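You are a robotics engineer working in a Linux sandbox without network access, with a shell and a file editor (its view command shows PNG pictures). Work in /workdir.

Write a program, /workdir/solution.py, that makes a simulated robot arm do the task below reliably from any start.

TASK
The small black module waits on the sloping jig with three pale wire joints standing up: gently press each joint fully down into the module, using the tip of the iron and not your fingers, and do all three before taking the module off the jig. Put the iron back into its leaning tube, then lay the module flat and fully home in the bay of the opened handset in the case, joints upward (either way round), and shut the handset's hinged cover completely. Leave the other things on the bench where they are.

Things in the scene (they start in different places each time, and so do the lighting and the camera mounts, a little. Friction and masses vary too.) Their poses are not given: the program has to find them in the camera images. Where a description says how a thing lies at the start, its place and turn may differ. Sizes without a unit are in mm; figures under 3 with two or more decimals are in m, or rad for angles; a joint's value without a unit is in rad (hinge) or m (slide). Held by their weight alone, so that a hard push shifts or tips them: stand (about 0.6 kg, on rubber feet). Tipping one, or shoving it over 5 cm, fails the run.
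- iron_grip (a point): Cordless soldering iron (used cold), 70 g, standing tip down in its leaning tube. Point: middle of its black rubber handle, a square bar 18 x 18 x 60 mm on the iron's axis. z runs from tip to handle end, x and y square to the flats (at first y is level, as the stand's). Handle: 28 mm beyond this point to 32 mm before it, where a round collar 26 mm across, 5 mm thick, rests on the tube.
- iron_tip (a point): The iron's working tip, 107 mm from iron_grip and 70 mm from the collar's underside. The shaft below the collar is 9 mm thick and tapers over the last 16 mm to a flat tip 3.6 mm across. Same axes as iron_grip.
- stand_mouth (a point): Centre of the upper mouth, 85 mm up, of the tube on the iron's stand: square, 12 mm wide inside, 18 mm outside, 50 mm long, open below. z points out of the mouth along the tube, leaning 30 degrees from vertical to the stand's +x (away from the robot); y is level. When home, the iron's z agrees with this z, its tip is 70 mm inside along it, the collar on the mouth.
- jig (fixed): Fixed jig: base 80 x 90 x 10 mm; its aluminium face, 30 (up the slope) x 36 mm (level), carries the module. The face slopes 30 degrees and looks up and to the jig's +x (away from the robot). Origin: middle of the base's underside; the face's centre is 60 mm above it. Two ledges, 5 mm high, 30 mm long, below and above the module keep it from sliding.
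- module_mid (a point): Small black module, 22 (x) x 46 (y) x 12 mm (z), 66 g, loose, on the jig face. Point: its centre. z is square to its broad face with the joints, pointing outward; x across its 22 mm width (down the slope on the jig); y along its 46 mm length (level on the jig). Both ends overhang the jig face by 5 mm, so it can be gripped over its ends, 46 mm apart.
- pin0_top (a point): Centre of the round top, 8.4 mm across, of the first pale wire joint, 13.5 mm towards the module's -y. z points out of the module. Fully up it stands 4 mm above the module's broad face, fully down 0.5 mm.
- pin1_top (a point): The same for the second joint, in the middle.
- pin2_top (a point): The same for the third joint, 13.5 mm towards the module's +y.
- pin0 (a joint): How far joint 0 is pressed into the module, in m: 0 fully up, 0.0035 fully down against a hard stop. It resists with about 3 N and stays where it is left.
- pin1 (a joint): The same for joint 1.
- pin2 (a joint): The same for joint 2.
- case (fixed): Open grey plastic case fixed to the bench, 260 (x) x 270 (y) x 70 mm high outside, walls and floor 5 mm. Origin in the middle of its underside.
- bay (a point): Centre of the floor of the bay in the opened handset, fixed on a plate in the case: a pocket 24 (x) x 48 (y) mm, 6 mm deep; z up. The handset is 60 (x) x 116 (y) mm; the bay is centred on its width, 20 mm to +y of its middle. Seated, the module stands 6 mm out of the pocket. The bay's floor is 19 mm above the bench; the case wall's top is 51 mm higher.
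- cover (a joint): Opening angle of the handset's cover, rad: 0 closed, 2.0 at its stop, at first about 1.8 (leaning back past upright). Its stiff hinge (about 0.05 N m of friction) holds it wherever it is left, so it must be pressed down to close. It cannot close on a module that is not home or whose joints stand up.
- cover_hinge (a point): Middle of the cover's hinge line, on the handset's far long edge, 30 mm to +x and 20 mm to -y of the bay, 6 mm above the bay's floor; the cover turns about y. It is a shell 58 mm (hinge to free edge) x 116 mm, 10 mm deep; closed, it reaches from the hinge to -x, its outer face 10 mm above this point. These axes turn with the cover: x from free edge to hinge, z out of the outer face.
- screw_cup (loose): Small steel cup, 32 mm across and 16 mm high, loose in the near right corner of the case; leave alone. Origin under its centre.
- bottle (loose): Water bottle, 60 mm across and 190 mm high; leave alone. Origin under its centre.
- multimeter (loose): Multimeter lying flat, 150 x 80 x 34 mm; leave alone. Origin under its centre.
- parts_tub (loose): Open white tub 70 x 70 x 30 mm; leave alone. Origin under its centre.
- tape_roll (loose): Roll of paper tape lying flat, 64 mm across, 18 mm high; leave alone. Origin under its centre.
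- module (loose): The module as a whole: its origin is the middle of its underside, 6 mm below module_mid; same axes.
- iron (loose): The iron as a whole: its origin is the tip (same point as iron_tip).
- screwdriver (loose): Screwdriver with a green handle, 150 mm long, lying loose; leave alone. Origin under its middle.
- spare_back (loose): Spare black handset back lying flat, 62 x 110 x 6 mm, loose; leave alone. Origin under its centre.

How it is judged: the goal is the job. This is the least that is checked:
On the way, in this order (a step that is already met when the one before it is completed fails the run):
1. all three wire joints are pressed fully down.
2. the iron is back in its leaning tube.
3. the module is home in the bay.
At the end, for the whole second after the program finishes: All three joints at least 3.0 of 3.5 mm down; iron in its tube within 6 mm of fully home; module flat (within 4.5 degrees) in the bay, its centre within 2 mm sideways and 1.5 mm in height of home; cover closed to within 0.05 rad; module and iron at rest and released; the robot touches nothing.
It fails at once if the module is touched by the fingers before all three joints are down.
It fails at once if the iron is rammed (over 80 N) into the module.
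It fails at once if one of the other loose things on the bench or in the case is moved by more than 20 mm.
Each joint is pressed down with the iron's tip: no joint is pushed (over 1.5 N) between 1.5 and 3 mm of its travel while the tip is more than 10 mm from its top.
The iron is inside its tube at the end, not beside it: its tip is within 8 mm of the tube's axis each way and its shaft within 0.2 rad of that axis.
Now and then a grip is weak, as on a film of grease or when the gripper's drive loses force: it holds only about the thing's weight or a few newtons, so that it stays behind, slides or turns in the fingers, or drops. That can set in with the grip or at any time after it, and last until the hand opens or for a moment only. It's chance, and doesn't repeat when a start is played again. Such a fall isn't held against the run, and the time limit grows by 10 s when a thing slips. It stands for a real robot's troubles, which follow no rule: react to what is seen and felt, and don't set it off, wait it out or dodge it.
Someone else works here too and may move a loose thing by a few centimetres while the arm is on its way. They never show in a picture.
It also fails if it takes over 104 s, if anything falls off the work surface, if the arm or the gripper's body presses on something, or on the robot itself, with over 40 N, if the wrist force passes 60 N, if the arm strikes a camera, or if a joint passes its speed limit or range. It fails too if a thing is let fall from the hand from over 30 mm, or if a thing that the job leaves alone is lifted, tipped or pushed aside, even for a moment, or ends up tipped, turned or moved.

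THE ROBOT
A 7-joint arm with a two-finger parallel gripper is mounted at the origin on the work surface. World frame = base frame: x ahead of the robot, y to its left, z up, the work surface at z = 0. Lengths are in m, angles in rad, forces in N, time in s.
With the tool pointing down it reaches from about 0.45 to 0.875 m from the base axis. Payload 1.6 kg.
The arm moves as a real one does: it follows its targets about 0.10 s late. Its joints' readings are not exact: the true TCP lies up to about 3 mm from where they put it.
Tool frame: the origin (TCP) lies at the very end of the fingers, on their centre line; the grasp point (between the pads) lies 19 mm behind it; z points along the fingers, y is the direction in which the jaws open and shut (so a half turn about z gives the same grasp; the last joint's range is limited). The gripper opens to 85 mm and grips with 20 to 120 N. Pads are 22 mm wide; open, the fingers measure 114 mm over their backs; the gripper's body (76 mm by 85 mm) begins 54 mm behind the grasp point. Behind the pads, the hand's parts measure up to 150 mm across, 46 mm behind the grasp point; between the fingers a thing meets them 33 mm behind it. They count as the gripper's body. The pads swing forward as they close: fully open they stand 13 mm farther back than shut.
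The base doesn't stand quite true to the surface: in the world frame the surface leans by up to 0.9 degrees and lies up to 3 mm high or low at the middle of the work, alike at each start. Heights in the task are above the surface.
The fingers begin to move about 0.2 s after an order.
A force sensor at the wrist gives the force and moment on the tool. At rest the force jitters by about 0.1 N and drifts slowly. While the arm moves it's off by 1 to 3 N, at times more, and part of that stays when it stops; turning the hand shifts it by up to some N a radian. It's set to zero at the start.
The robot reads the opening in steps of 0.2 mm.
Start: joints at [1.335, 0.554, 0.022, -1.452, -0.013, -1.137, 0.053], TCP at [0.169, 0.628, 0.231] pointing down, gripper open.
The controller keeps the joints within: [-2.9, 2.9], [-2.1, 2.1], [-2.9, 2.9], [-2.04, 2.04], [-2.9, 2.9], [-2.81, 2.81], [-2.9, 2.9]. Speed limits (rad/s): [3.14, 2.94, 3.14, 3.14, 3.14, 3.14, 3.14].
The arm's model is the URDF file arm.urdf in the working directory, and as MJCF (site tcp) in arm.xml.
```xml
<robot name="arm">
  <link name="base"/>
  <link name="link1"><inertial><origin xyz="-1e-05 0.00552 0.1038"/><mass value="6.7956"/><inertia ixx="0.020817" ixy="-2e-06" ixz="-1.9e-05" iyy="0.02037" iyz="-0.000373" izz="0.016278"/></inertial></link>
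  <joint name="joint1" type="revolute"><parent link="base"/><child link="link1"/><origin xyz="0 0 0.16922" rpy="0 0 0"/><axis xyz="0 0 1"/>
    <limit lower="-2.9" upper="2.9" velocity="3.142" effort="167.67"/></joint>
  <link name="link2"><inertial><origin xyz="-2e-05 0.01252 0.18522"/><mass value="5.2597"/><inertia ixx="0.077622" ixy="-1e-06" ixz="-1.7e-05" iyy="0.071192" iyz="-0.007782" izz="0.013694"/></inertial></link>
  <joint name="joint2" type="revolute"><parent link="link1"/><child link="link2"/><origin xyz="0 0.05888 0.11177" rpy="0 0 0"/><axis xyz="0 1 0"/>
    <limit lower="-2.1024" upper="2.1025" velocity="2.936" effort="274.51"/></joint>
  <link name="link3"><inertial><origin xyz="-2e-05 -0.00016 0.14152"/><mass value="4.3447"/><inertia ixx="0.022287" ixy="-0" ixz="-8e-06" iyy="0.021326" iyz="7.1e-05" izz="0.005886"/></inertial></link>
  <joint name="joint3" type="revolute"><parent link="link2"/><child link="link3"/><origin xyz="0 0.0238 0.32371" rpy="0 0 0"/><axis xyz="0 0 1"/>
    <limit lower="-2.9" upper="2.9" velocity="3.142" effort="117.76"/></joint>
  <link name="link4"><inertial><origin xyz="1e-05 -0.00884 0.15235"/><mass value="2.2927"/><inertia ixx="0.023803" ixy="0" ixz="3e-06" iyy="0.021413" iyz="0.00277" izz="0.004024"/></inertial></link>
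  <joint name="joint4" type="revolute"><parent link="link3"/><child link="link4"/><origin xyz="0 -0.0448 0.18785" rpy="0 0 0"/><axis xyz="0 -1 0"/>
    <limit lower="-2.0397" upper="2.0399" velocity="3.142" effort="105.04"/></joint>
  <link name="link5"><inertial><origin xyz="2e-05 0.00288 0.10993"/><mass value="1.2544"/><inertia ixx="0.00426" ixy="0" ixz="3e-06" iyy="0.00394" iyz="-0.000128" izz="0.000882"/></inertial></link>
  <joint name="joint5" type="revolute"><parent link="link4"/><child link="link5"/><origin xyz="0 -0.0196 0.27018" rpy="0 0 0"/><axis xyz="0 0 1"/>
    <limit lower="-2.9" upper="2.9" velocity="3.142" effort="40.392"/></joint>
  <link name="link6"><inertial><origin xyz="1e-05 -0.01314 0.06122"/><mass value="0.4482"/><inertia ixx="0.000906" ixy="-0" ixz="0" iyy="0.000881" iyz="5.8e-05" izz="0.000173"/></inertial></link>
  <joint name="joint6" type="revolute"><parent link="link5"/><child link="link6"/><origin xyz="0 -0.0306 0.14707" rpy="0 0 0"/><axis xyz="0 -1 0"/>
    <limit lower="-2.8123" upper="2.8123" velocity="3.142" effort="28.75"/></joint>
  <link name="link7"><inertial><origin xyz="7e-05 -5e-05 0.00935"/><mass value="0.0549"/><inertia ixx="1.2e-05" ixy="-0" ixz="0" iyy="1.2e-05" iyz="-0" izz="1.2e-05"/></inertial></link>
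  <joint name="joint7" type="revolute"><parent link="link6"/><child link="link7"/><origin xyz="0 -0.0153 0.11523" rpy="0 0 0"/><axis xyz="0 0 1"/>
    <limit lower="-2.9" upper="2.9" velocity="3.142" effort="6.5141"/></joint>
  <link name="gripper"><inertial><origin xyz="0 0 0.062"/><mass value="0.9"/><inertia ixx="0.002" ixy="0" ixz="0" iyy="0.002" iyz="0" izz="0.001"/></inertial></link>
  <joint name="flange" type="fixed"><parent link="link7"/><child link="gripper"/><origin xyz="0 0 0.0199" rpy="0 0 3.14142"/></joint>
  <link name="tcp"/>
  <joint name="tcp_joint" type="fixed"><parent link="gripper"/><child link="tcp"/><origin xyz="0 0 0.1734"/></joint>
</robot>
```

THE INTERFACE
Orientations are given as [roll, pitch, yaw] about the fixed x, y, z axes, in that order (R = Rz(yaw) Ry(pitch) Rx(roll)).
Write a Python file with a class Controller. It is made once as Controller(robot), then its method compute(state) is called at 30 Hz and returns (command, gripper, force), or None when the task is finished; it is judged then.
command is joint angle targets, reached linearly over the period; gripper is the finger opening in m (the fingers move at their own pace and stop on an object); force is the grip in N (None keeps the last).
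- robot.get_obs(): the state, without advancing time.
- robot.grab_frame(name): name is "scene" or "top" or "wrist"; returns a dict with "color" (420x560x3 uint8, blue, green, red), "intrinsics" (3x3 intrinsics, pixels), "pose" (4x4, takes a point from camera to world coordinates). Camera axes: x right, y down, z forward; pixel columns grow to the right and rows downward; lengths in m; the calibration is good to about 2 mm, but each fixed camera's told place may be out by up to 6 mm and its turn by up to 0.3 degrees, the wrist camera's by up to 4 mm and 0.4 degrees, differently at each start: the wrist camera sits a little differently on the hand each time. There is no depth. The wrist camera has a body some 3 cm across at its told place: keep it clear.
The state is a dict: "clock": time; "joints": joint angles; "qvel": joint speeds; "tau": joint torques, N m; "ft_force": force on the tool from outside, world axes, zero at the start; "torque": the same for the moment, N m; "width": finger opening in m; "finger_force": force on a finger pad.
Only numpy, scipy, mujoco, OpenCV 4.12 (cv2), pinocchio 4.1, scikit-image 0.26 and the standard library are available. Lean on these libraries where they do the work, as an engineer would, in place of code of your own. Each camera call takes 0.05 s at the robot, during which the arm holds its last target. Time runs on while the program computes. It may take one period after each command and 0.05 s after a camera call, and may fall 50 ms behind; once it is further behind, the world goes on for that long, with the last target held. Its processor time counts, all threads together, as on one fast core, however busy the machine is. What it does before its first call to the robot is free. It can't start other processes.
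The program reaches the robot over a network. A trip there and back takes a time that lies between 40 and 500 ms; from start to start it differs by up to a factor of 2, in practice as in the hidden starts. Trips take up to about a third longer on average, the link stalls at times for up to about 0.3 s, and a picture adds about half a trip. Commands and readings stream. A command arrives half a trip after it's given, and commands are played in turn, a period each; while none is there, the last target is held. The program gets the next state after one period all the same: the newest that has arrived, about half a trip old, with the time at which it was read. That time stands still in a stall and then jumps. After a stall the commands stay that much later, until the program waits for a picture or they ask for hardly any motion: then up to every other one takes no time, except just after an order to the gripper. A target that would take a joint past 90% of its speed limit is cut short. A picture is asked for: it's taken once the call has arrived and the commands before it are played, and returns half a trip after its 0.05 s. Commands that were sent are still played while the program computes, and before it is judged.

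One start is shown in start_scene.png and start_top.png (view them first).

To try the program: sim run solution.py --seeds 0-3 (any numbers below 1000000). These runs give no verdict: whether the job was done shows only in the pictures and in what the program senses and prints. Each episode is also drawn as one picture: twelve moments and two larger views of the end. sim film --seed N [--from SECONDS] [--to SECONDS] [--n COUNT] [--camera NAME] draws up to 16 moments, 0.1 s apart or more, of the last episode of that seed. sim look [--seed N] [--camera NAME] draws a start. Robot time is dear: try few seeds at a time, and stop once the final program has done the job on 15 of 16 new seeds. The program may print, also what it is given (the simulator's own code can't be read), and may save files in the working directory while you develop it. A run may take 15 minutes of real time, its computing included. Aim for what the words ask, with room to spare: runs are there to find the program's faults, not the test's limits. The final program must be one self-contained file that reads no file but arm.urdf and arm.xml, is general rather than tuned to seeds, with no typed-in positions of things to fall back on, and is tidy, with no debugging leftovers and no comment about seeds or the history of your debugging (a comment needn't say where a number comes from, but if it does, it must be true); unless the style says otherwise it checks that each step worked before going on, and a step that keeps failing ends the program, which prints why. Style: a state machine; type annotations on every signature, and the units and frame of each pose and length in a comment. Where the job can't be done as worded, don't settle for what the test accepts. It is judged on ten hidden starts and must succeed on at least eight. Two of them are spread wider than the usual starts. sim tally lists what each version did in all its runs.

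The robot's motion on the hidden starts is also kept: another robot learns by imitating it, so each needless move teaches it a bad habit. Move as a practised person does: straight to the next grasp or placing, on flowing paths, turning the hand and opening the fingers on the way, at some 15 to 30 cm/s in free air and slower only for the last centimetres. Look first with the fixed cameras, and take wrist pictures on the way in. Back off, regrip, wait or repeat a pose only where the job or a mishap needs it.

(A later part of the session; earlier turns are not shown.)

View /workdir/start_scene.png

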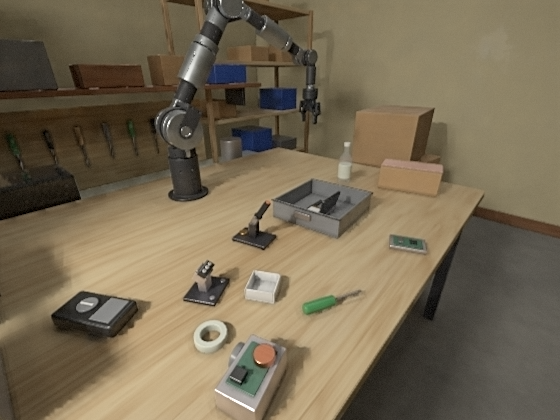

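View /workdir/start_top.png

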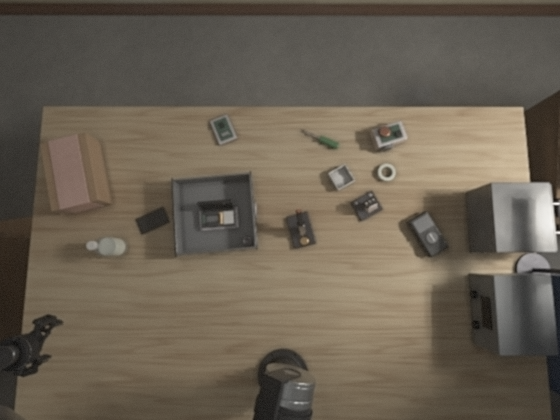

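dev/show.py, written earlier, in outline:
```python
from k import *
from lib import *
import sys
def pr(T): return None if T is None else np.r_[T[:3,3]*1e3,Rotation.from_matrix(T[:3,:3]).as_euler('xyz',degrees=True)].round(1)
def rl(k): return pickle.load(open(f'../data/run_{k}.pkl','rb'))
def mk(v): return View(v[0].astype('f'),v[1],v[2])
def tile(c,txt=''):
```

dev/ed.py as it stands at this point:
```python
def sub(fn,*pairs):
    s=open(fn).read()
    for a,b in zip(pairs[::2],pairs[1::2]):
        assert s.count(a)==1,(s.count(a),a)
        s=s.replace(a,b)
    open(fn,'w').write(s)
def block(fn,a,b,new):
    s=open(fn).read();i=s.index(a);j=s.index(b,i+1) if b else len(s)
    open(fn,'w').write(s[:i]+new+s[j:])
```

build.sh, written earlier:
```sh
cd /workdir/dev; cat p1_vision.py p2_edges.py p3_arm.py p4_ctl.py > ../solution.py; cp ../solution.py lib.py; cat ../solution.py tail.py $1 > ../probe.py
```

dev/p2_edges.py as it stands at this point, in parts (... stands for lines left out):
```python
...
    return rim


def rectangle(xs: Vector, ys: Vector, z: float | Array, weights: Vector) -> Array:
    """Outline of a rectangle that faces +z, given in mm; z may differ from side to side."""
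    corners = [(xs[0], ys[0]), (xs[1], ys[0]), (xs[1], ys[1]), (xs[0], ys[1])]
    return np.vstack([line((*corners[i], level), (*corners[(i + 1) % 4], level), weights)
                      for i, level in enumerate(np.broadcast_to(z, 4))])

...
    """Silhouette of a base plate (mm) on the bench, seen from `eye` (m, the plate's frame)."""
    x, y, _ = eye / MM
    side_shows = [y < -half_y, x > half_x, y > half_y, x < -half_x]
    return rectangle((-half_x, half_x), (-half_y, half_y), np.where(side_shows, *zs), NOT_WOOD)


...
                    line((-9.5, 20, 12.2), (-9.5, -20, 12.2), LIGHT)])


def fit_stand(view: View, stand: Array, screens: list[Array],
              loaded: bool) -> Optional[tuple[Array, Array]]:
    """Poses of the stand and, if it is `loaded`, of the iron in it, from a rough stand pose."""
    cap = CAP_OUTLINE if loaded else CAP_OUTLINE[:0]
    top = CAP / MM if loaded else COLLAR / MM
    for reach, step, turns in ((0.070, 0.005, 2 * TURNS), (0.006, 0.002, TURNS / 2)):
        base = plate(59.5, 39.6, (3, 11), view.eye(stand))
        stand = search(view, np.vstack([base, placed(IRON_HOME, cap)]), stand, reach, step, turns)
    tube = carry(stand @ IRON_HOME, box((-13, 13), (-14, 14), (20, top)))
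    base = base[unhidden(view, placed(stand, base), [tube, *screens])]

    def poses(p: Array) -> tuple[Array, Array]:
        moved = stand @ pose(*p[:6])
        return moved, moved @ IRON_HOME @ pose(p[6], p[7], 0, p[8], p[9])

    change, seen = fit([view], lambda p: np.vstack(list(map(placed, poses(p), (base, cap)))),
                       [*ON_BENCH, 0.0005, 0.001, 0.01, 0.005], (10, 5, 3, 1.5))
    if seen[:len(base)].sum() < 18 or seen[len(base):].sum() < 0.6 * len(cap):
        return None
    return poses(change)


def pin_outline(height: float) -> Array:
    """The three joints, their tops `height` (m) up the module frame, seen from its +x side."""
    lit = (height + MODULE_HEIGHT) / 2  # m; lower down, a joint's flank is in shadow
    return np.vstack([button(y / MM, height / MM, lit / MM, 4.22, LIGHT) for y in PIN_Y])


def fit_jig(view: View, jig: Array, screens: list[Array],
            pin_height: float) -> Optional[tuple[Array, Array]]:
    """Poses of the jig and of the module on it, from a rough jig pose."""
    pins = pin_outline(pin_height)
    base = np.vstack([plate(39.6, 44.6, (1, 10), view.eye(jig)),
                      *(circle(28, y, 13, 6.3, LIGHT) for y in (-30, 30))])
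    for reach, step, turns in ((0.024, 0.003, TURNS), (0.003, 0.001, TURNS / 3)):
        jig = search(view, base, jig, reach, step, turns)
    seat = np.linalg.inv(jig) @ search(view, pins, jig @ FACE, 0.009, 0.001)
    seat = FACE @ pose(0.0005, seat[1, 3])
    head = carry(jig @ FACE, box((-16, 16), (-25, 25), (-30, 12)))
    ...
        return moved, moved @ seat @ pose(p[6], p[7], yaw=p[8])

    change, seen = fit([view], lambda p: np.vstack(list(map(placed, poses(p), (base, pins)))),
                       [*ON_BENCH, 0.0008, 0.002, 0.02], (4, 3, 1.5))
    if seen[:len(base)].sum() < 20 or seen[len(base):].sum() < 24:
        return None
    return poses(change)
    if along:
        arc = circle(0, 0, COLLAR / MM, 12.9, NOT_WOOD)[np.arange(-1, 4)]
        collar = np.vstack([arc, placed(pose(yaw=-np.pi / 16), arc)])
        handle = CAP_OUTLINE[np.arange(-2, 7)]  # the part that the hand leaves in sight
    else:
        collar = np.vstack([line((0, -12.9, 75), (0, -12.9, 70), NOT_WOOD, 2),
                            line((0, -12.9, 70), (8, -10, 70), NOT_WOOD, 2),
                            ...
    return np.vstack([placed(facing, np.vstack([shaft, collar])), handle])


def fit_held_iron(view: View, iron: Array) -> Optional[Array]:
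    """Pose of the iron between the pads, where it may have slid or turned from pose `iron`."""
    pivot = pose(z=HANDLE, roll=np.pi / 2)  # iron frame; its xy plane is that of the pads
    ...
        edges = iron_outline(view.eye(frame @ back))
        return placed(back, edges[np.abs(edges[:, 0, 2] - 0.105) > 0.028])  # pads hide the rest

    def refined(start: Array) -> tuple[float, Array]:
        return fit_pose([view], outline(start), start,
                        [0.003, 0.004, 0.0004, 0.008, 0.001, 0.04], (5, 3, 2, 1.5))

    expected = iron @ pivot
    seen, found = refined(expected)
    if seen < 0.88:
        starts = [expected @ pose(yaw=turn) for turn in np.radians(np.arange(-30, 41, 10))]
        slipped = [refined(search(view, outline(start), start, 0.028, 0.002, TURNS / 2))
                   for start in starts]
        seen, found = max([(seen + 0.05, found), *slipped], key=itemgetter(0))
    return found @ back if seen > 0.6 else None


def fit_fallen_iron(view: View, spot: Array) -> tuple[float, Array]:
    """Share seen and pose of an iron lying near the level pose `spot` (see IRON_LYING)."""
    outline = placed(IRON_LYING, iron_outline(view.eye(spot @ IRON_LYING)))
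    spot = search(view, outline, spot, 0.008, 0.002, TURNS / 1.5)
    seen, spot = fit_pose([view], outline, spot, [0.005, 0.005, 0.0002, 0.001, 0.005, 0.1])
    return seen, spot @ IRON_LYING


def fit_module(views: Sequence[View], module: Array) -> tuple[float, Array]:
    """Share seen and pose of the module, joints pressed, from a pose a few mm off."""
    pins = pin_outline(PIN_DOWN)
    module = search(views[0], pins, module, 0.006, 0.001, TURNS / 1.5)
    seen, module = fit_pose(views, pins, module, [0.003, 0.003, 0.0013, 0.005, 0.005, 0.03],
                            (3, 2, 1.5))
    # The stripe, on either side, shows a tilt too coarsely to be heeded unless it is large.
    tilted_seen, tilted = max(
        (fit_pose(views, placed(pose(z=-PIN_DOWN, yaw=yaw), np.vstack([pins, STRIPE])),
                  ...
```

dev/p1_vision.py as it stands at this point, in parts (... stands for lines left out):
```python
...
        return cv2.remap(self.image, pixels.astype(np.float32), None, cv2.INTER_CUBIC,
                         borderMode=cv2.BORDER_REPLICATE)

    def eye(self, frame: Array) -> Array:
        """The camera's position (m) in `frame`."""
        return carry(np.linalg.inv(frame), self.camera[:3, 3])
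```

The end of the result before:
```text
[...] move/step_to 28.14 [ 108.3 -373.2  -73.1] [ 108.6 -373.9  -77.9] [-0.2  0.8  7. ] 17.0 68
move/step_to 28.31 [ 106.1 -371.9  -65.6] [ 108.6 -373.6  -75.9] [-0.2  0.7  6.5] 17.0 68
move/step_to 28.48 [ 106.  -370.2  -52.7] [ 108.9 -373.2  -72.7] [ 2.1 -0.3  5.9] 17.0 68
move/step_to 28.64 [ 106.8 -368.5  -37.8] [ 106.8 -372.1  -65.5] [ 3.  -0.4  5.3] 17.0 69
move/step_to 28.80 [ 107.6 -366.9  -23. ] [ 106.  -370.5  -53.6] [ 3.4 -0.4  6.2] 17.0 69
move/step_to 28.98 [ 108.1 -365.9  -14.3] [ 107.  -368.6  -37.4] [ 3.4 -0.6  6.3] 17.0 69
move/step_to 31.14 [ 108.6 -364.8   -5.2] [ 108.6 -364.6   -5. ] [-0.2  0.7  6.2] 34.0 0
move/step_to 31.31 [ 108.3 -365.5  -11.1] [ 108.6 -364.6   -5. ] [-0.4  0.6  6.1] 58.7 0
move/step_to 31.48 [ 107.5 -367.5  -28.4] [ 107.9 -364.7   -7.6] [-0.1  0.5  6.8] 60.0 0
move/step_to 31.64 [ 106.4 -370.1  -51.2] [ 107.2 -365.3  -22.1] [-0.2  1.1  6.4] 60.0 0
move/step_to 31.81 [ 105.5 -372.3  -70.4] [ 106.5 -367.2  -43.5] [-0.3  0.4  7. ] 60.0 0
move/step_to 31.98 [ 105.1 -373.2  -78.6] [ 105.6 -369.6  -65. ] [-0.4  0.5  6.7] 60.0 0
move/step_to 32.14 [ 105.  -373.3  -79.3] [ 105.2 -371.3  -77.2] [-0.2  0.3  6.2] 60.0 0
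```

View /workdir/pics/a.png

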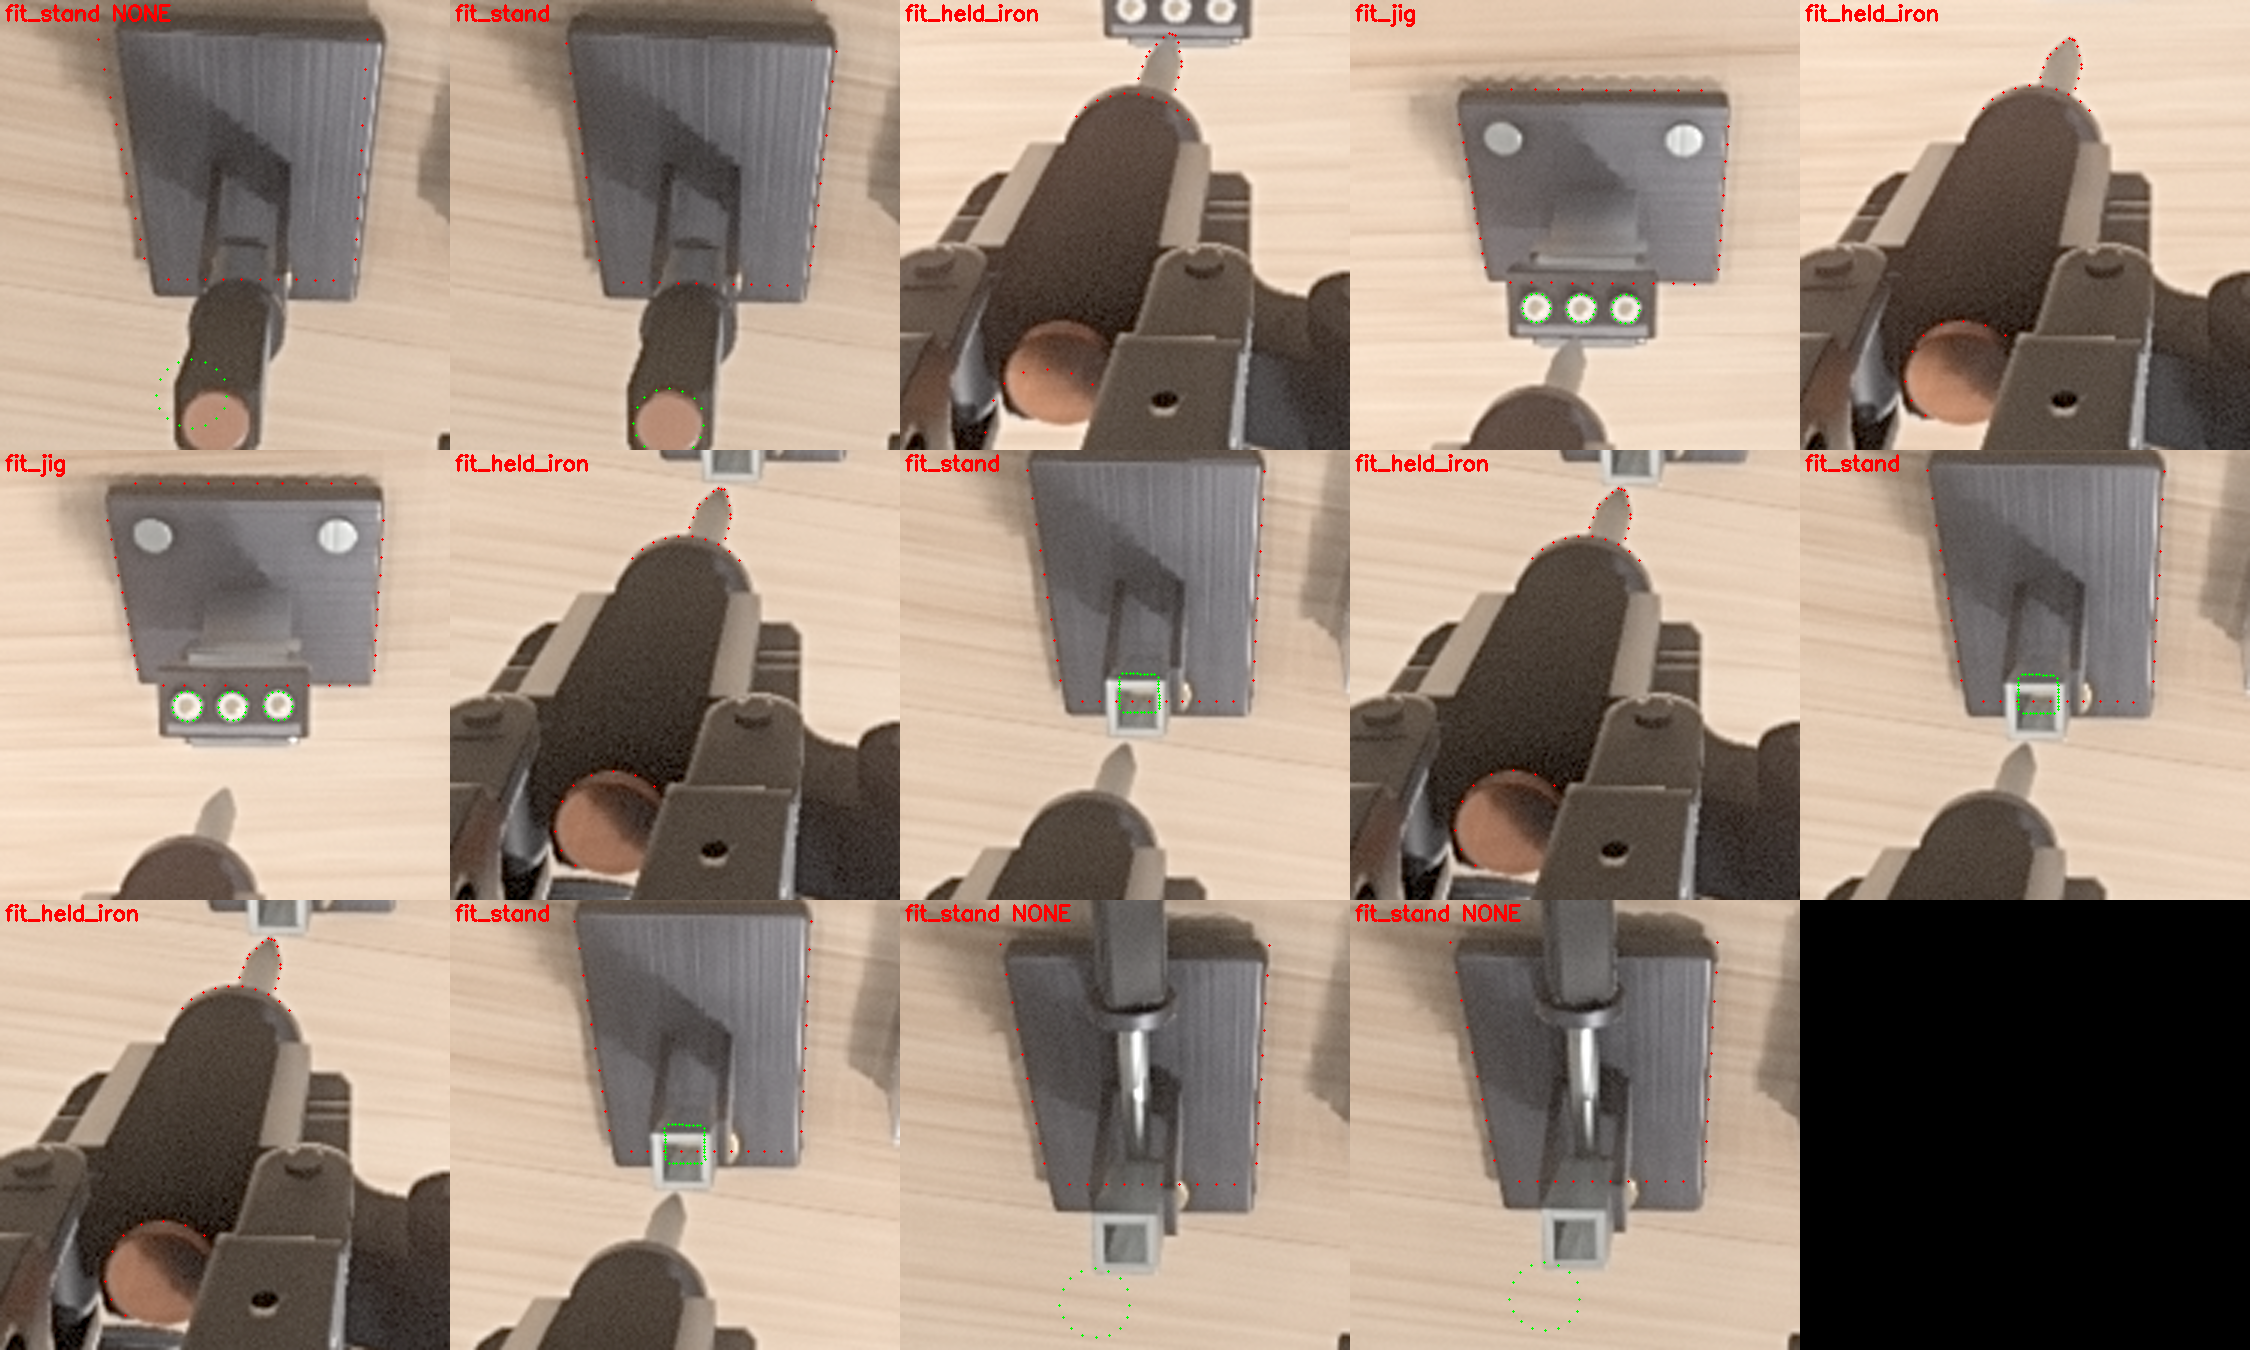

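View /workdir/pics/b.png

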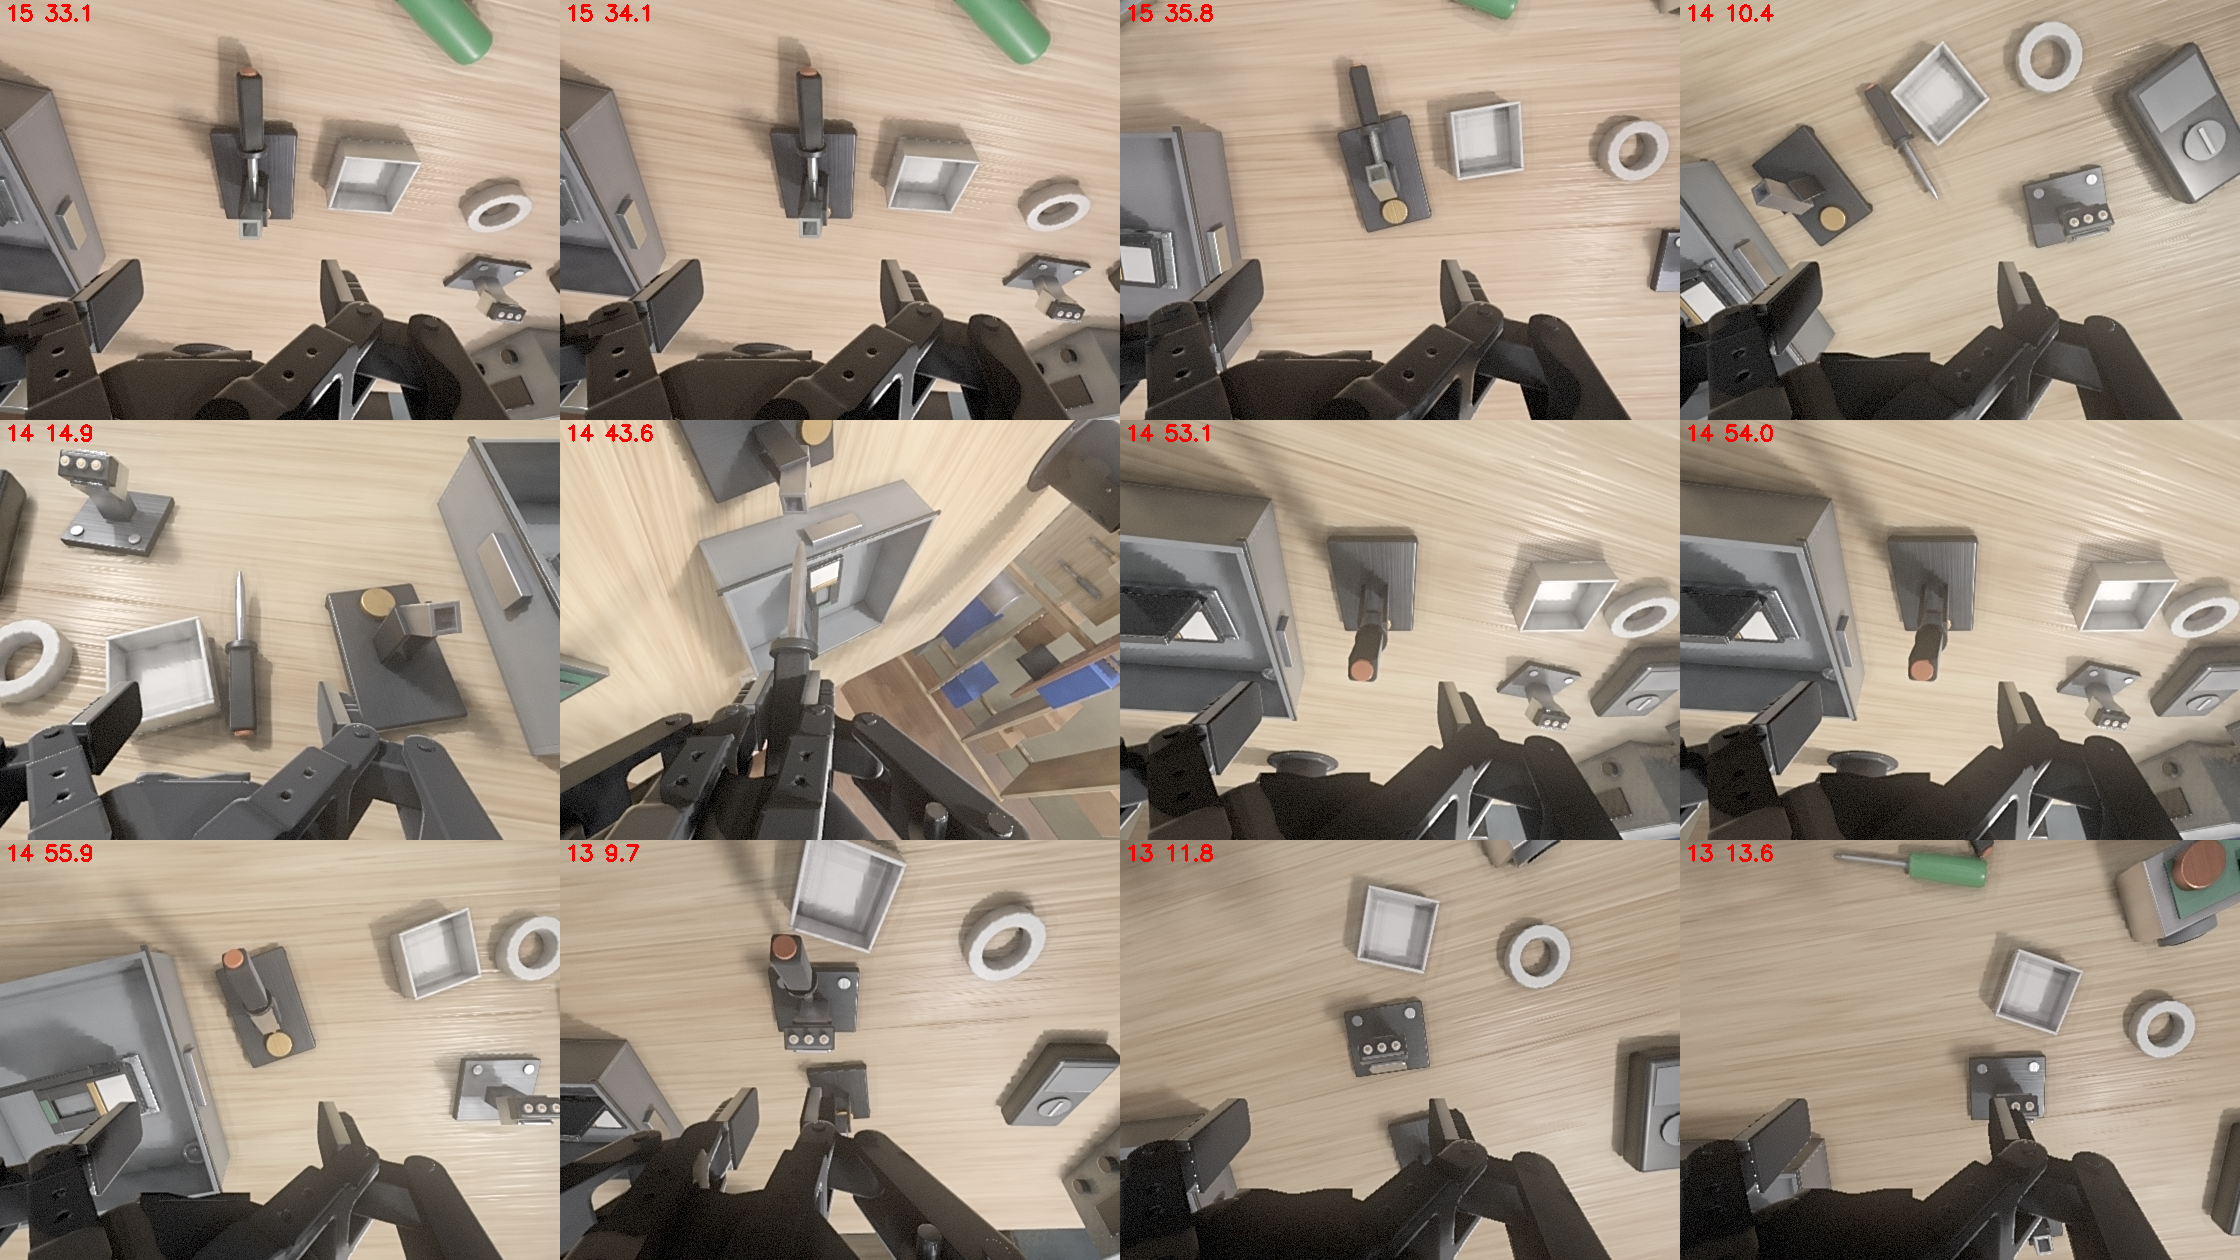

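```bash
cd /workdir/dev; export OMP_NUM_THREADS=1 OPENBLAS_NUM_THREADS=1; cat > reg.py <<'E'
from show import *
import glob,lib,time
from multiprocessing import Pool
name=sys.argv[1]
def job(k):
    rg=np.random.default_rng(k);out=[]
    for j,c in enumerate(rl(k)[2]):
        n,v,a,b,kw,r=c
        if n!=name: continue
        v=mk(v);R=[];t=time.time()
        for i in range(8):
            u=rg.uniform(-1,1,6)*(i>0)
            if n=='fit_held_iron': g=a@pose(z=.1+u[0]*.012,pitch=u[1]*.1)@pose(u[2]*.004,z=-.1)
            elif n=='fit_module': g=a@pose(*u[:3]*.001)
            else:
                s=.045 if n=='fit_stand' and i>4 else .01
                g=a@pose(u[0]*s,u[1]*s,0,yaw=u[3]*.07);g=pose(*g[:2,3],(.019 if n=='fit_bay' else .002)+u[2]*.003,yaw=heading(g))
            R.append(getattr(lib,n)([v] if n=='fit_module' else v,g,*b,**kw))
        P=[(x[1] if isinstance(x,tuple) else x)@pose(z=.07*(n=='fit_stand')) for x in R if x is not None];P=np.array([p[:3,3] for p in P])*1e3
        d=np.linalg.norm(P-np.median(P,0),axis=1).max() if len(P) else 0
        r0=R[0][1] if n=='fit_module' else R[0]
        out.append((f'{k}.{j}',8-len(P),d,cv2.resize(tile((*c[:5],r0),f'{k}.{j} '),(330,330),interpolation=cv2.INTER_AREA),(time.time()-t)/8))
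    return out
K=range(int(sys.argv[2]) if len(sys.argv)>2 else 0,len(glob.glob('../data/run_*')))
O=sum(Pool(4).map(job,K),[])
print(name,len(O),'median spread %.2f time %.2f'%(np.median([o[2] for o in O]),np.median([o[4] for o in O])),[(o[0],o[1],round(float(o[2]),1)) for o in O if o[1] or o[2]>1.5])
cv2.imwrite(f'../pics/{name}.png',grid([o[3] for o in O[-42:]],7))
E
python - <<'E'
from ed import *
sub('p1_vision.py',"    def eye(self",'''    def hues(self) -> "View":
        """The same picture with its brightness evened out, so that shadows fade."""
        level = cv2.transform(self.image, np.full((3, 3), 1 / 3)) + 6
        return replace(self, image=200 * self.image / level)

    def eye(self''')
sub('p2_edges.py','''def rectangle(xs: Vector, ys: Vector, z: float | Array, weights: Vector) -> Array:''','''def rectangle(xs: Vector, ys: Vector, z: float | Array, weights: Vector, count: int = 10) -> Array:''',"level), weights)","level), weights, count)","*zs), NOT_WOOD)","*zs), NOT_WOOD, 16)")
block('p2_edges.py',"def fit_stand(","def pin_outline",'''def fit_stand(view: View, stand: Array, screens: list[Array],
              loaded: bool) -> Optional[tuple[Array, Array]]:
    """Poses of the stand and of the iron as it is, if `loaded`, or would be in the tube."""
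    home = IRON_HOME if loaded else MOUTH @ pose(z=-COLLAR)
    crown = CAP_OUTLINE if loaded else np.vstack([  # iron frame: the cap or the bare mouth
        rectangle((-6, 6), (-6, 6), COLLAR / MM, DARK, 4),
        line((-8.8, 9, COLLAR / MM), (-8.8, -9, COLLAR / MM), NOT_WOOD, 6)])
    hues = view.hues()
    top = rectangle((-59.5, 59.5), (-39.6, 39.6), 11, NOT_WOOD)
    for reach, step, turns in ((0.070, 0.005, 2 * TURNS), (0.006, 0.0015, TURNS / 2)):
        stand = search(hues, top, stand, reach, step, turns)
    base = plate(59.5, 39.6, (3, 11), view.eye(stand))
    tube = carry(stand @ home, box((-13, 13), (-14, 14), (20, crown[0, 0, 2] / MM)))
    base = base[unhidden(view, placed(stand, base), [tube, *screens])]

    def poses(p: Array) -> tuple[Array, Array]:
        moved = stand @ pose(*p[:6])
        return moved, moved @ home @ pose(z=0.045, roll=p[6], pitch=p[7]) @ pose(z=-0.045)

    def model(p: Array) -> Array:
        return np.vstack(list(map(placed, poses(p), (base, crown))))

    _, stand = fit_pose([view], base, stand, ON_BENCH, (2.5, 2))
    if loaded:
        cap = search(view, crown, stand @ home, 0.009, 0.001)
        x, y, _ = carry(np.linalg.inv(stand @ home), cap[:3, 3]) / (CAP - 0.045)
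        if np.hypot(x, y) > 0.03:  # the iron leans on another wall of the tube
            home = home @ pose(z=0.045, roll=-y, pitch=x) @ pose(z=-0.045)
    play = 0.01 if loaded else 1e-4  # rad
    change, seen = fit([view], model, [*ON_BENCH, play, play], (3, 2, 1.5))
    if seen[:len(base)].sum() < max(24, 0.6 * len(base)):
        return None
    return None if loaded and seen[len(base):].mean() < 0.6 else poses(change)


''')
sub('p2_edges.py','''    for reach, step, turns in ((0.024, 0.003, TURNS), (0.003, 0.001, TURNS / 3)):
        jig = search(view, base, jig, reach, step, turns)
''','''    top = rectangle((-39.6, 39.6), (-44.6, 44.6), 10, NOT_WOOD)
    jig = search(view.hues(), top, jig, 0.027, 0.003, TURNS)
    jig = search(view, base, jig, 0.003, 0.001, TURNS / 3)
''',"(4, 3, 1.5))\n    if seen[:len(base)].sum() < 20","(3, 2, 1.5))\n    if seen[:len(base)].mean() < 0.5")
block('p2_edges.py',"    def refined(start","def fit_fallen_iron",'''    def refined(start: Array) -> tuple[float, Array]:
        return fit_pose([view], outline(start), start,
                        [0.003, 0.004, 0.0004, 0.008, 0.001, 0.04], (5, 3, 2, 1.5))

    expected = iron @ pivot
    seen, found = refined(expected)
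    if seen < 0.88:
        turned = [expected @ pose(yaw=turn) for turn in np.radians(np.arange(-30, 41, 10))]
        starts = [search(view, outline(start), start, 0.028, 0.002, TURNS / 2) for start in turned]
        starts += [search(view, outline(expected), expected @ pose(y=slide), 0.004, 0.001,
                          np.radians(np.arange(-8, 9))) for slide in (-0.016, -0.008, 0.0, 0.008)]
        best_seen, best = max(map(refined, starts), key=itemgetter(0))
        if best_seen > seen + 0.04:
            seen, found = best_seen, best
    return found @ back if seen > 0.6 else None


''')
sub('p2_edges.py',"        handle = CAP_OUTLINE[np.arange(-2, 7)]  # the part that the hand leaves in sight\n","        arc = CAP_OUTLINE[np.arange(-2, 6)]  # the part that the hand leaves in sight\n        handle = np.vstack([arc, placed(pose(yaw=np.pi / 16), arc)])\n")
E
sh build.sh; for n in fit_stand fit_jig fit_held_iron fit_bay; do python reg.py $n; done
```

View /workdir/pics/fit_stand.png

```text
fit_stand 48 median spread 0.09 time 0.05 [('4.2', 0, 5.2), ('12.28', 6, 0.0), ('12.30', 6, 0.0), ('12.32', 8, 0.0), ('12.34', 8, 0.0), ('14.2', 1, 4.2), ('14.37', 8, 0.0), ('14.39', 8, 0.0), ('14.41', 0, 4.6), ('14.43', 2, 0.1), ('15.4', 0, 6.3), ('15.10', 0, 1.7), ('15.16', 8, 0.0), ('15.18', 8, 0.0)]
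fit_jig 32 median spread 0.10 time 0.03 [('13.4', 1, 0.7)]
fit_held_iron 40 median spread 0.54 time 0.21 [('2.3', 0, 1.8), ('5.3', 0, 2.0), ('6.3', 0, 2.6), ('9.5', 0, 1.9), ('10.3', 8, 0.0), ('12.27', 8, 0.0), ('12.29', 8, 0.0), ('12.48', 0, 2.4), ('13.3', 8, 0.0), ('14.36', 8, 0.0), ('14.38', 6, 2.9)]
fit_bay 23 median spread 0.07 time 0.04 []
```

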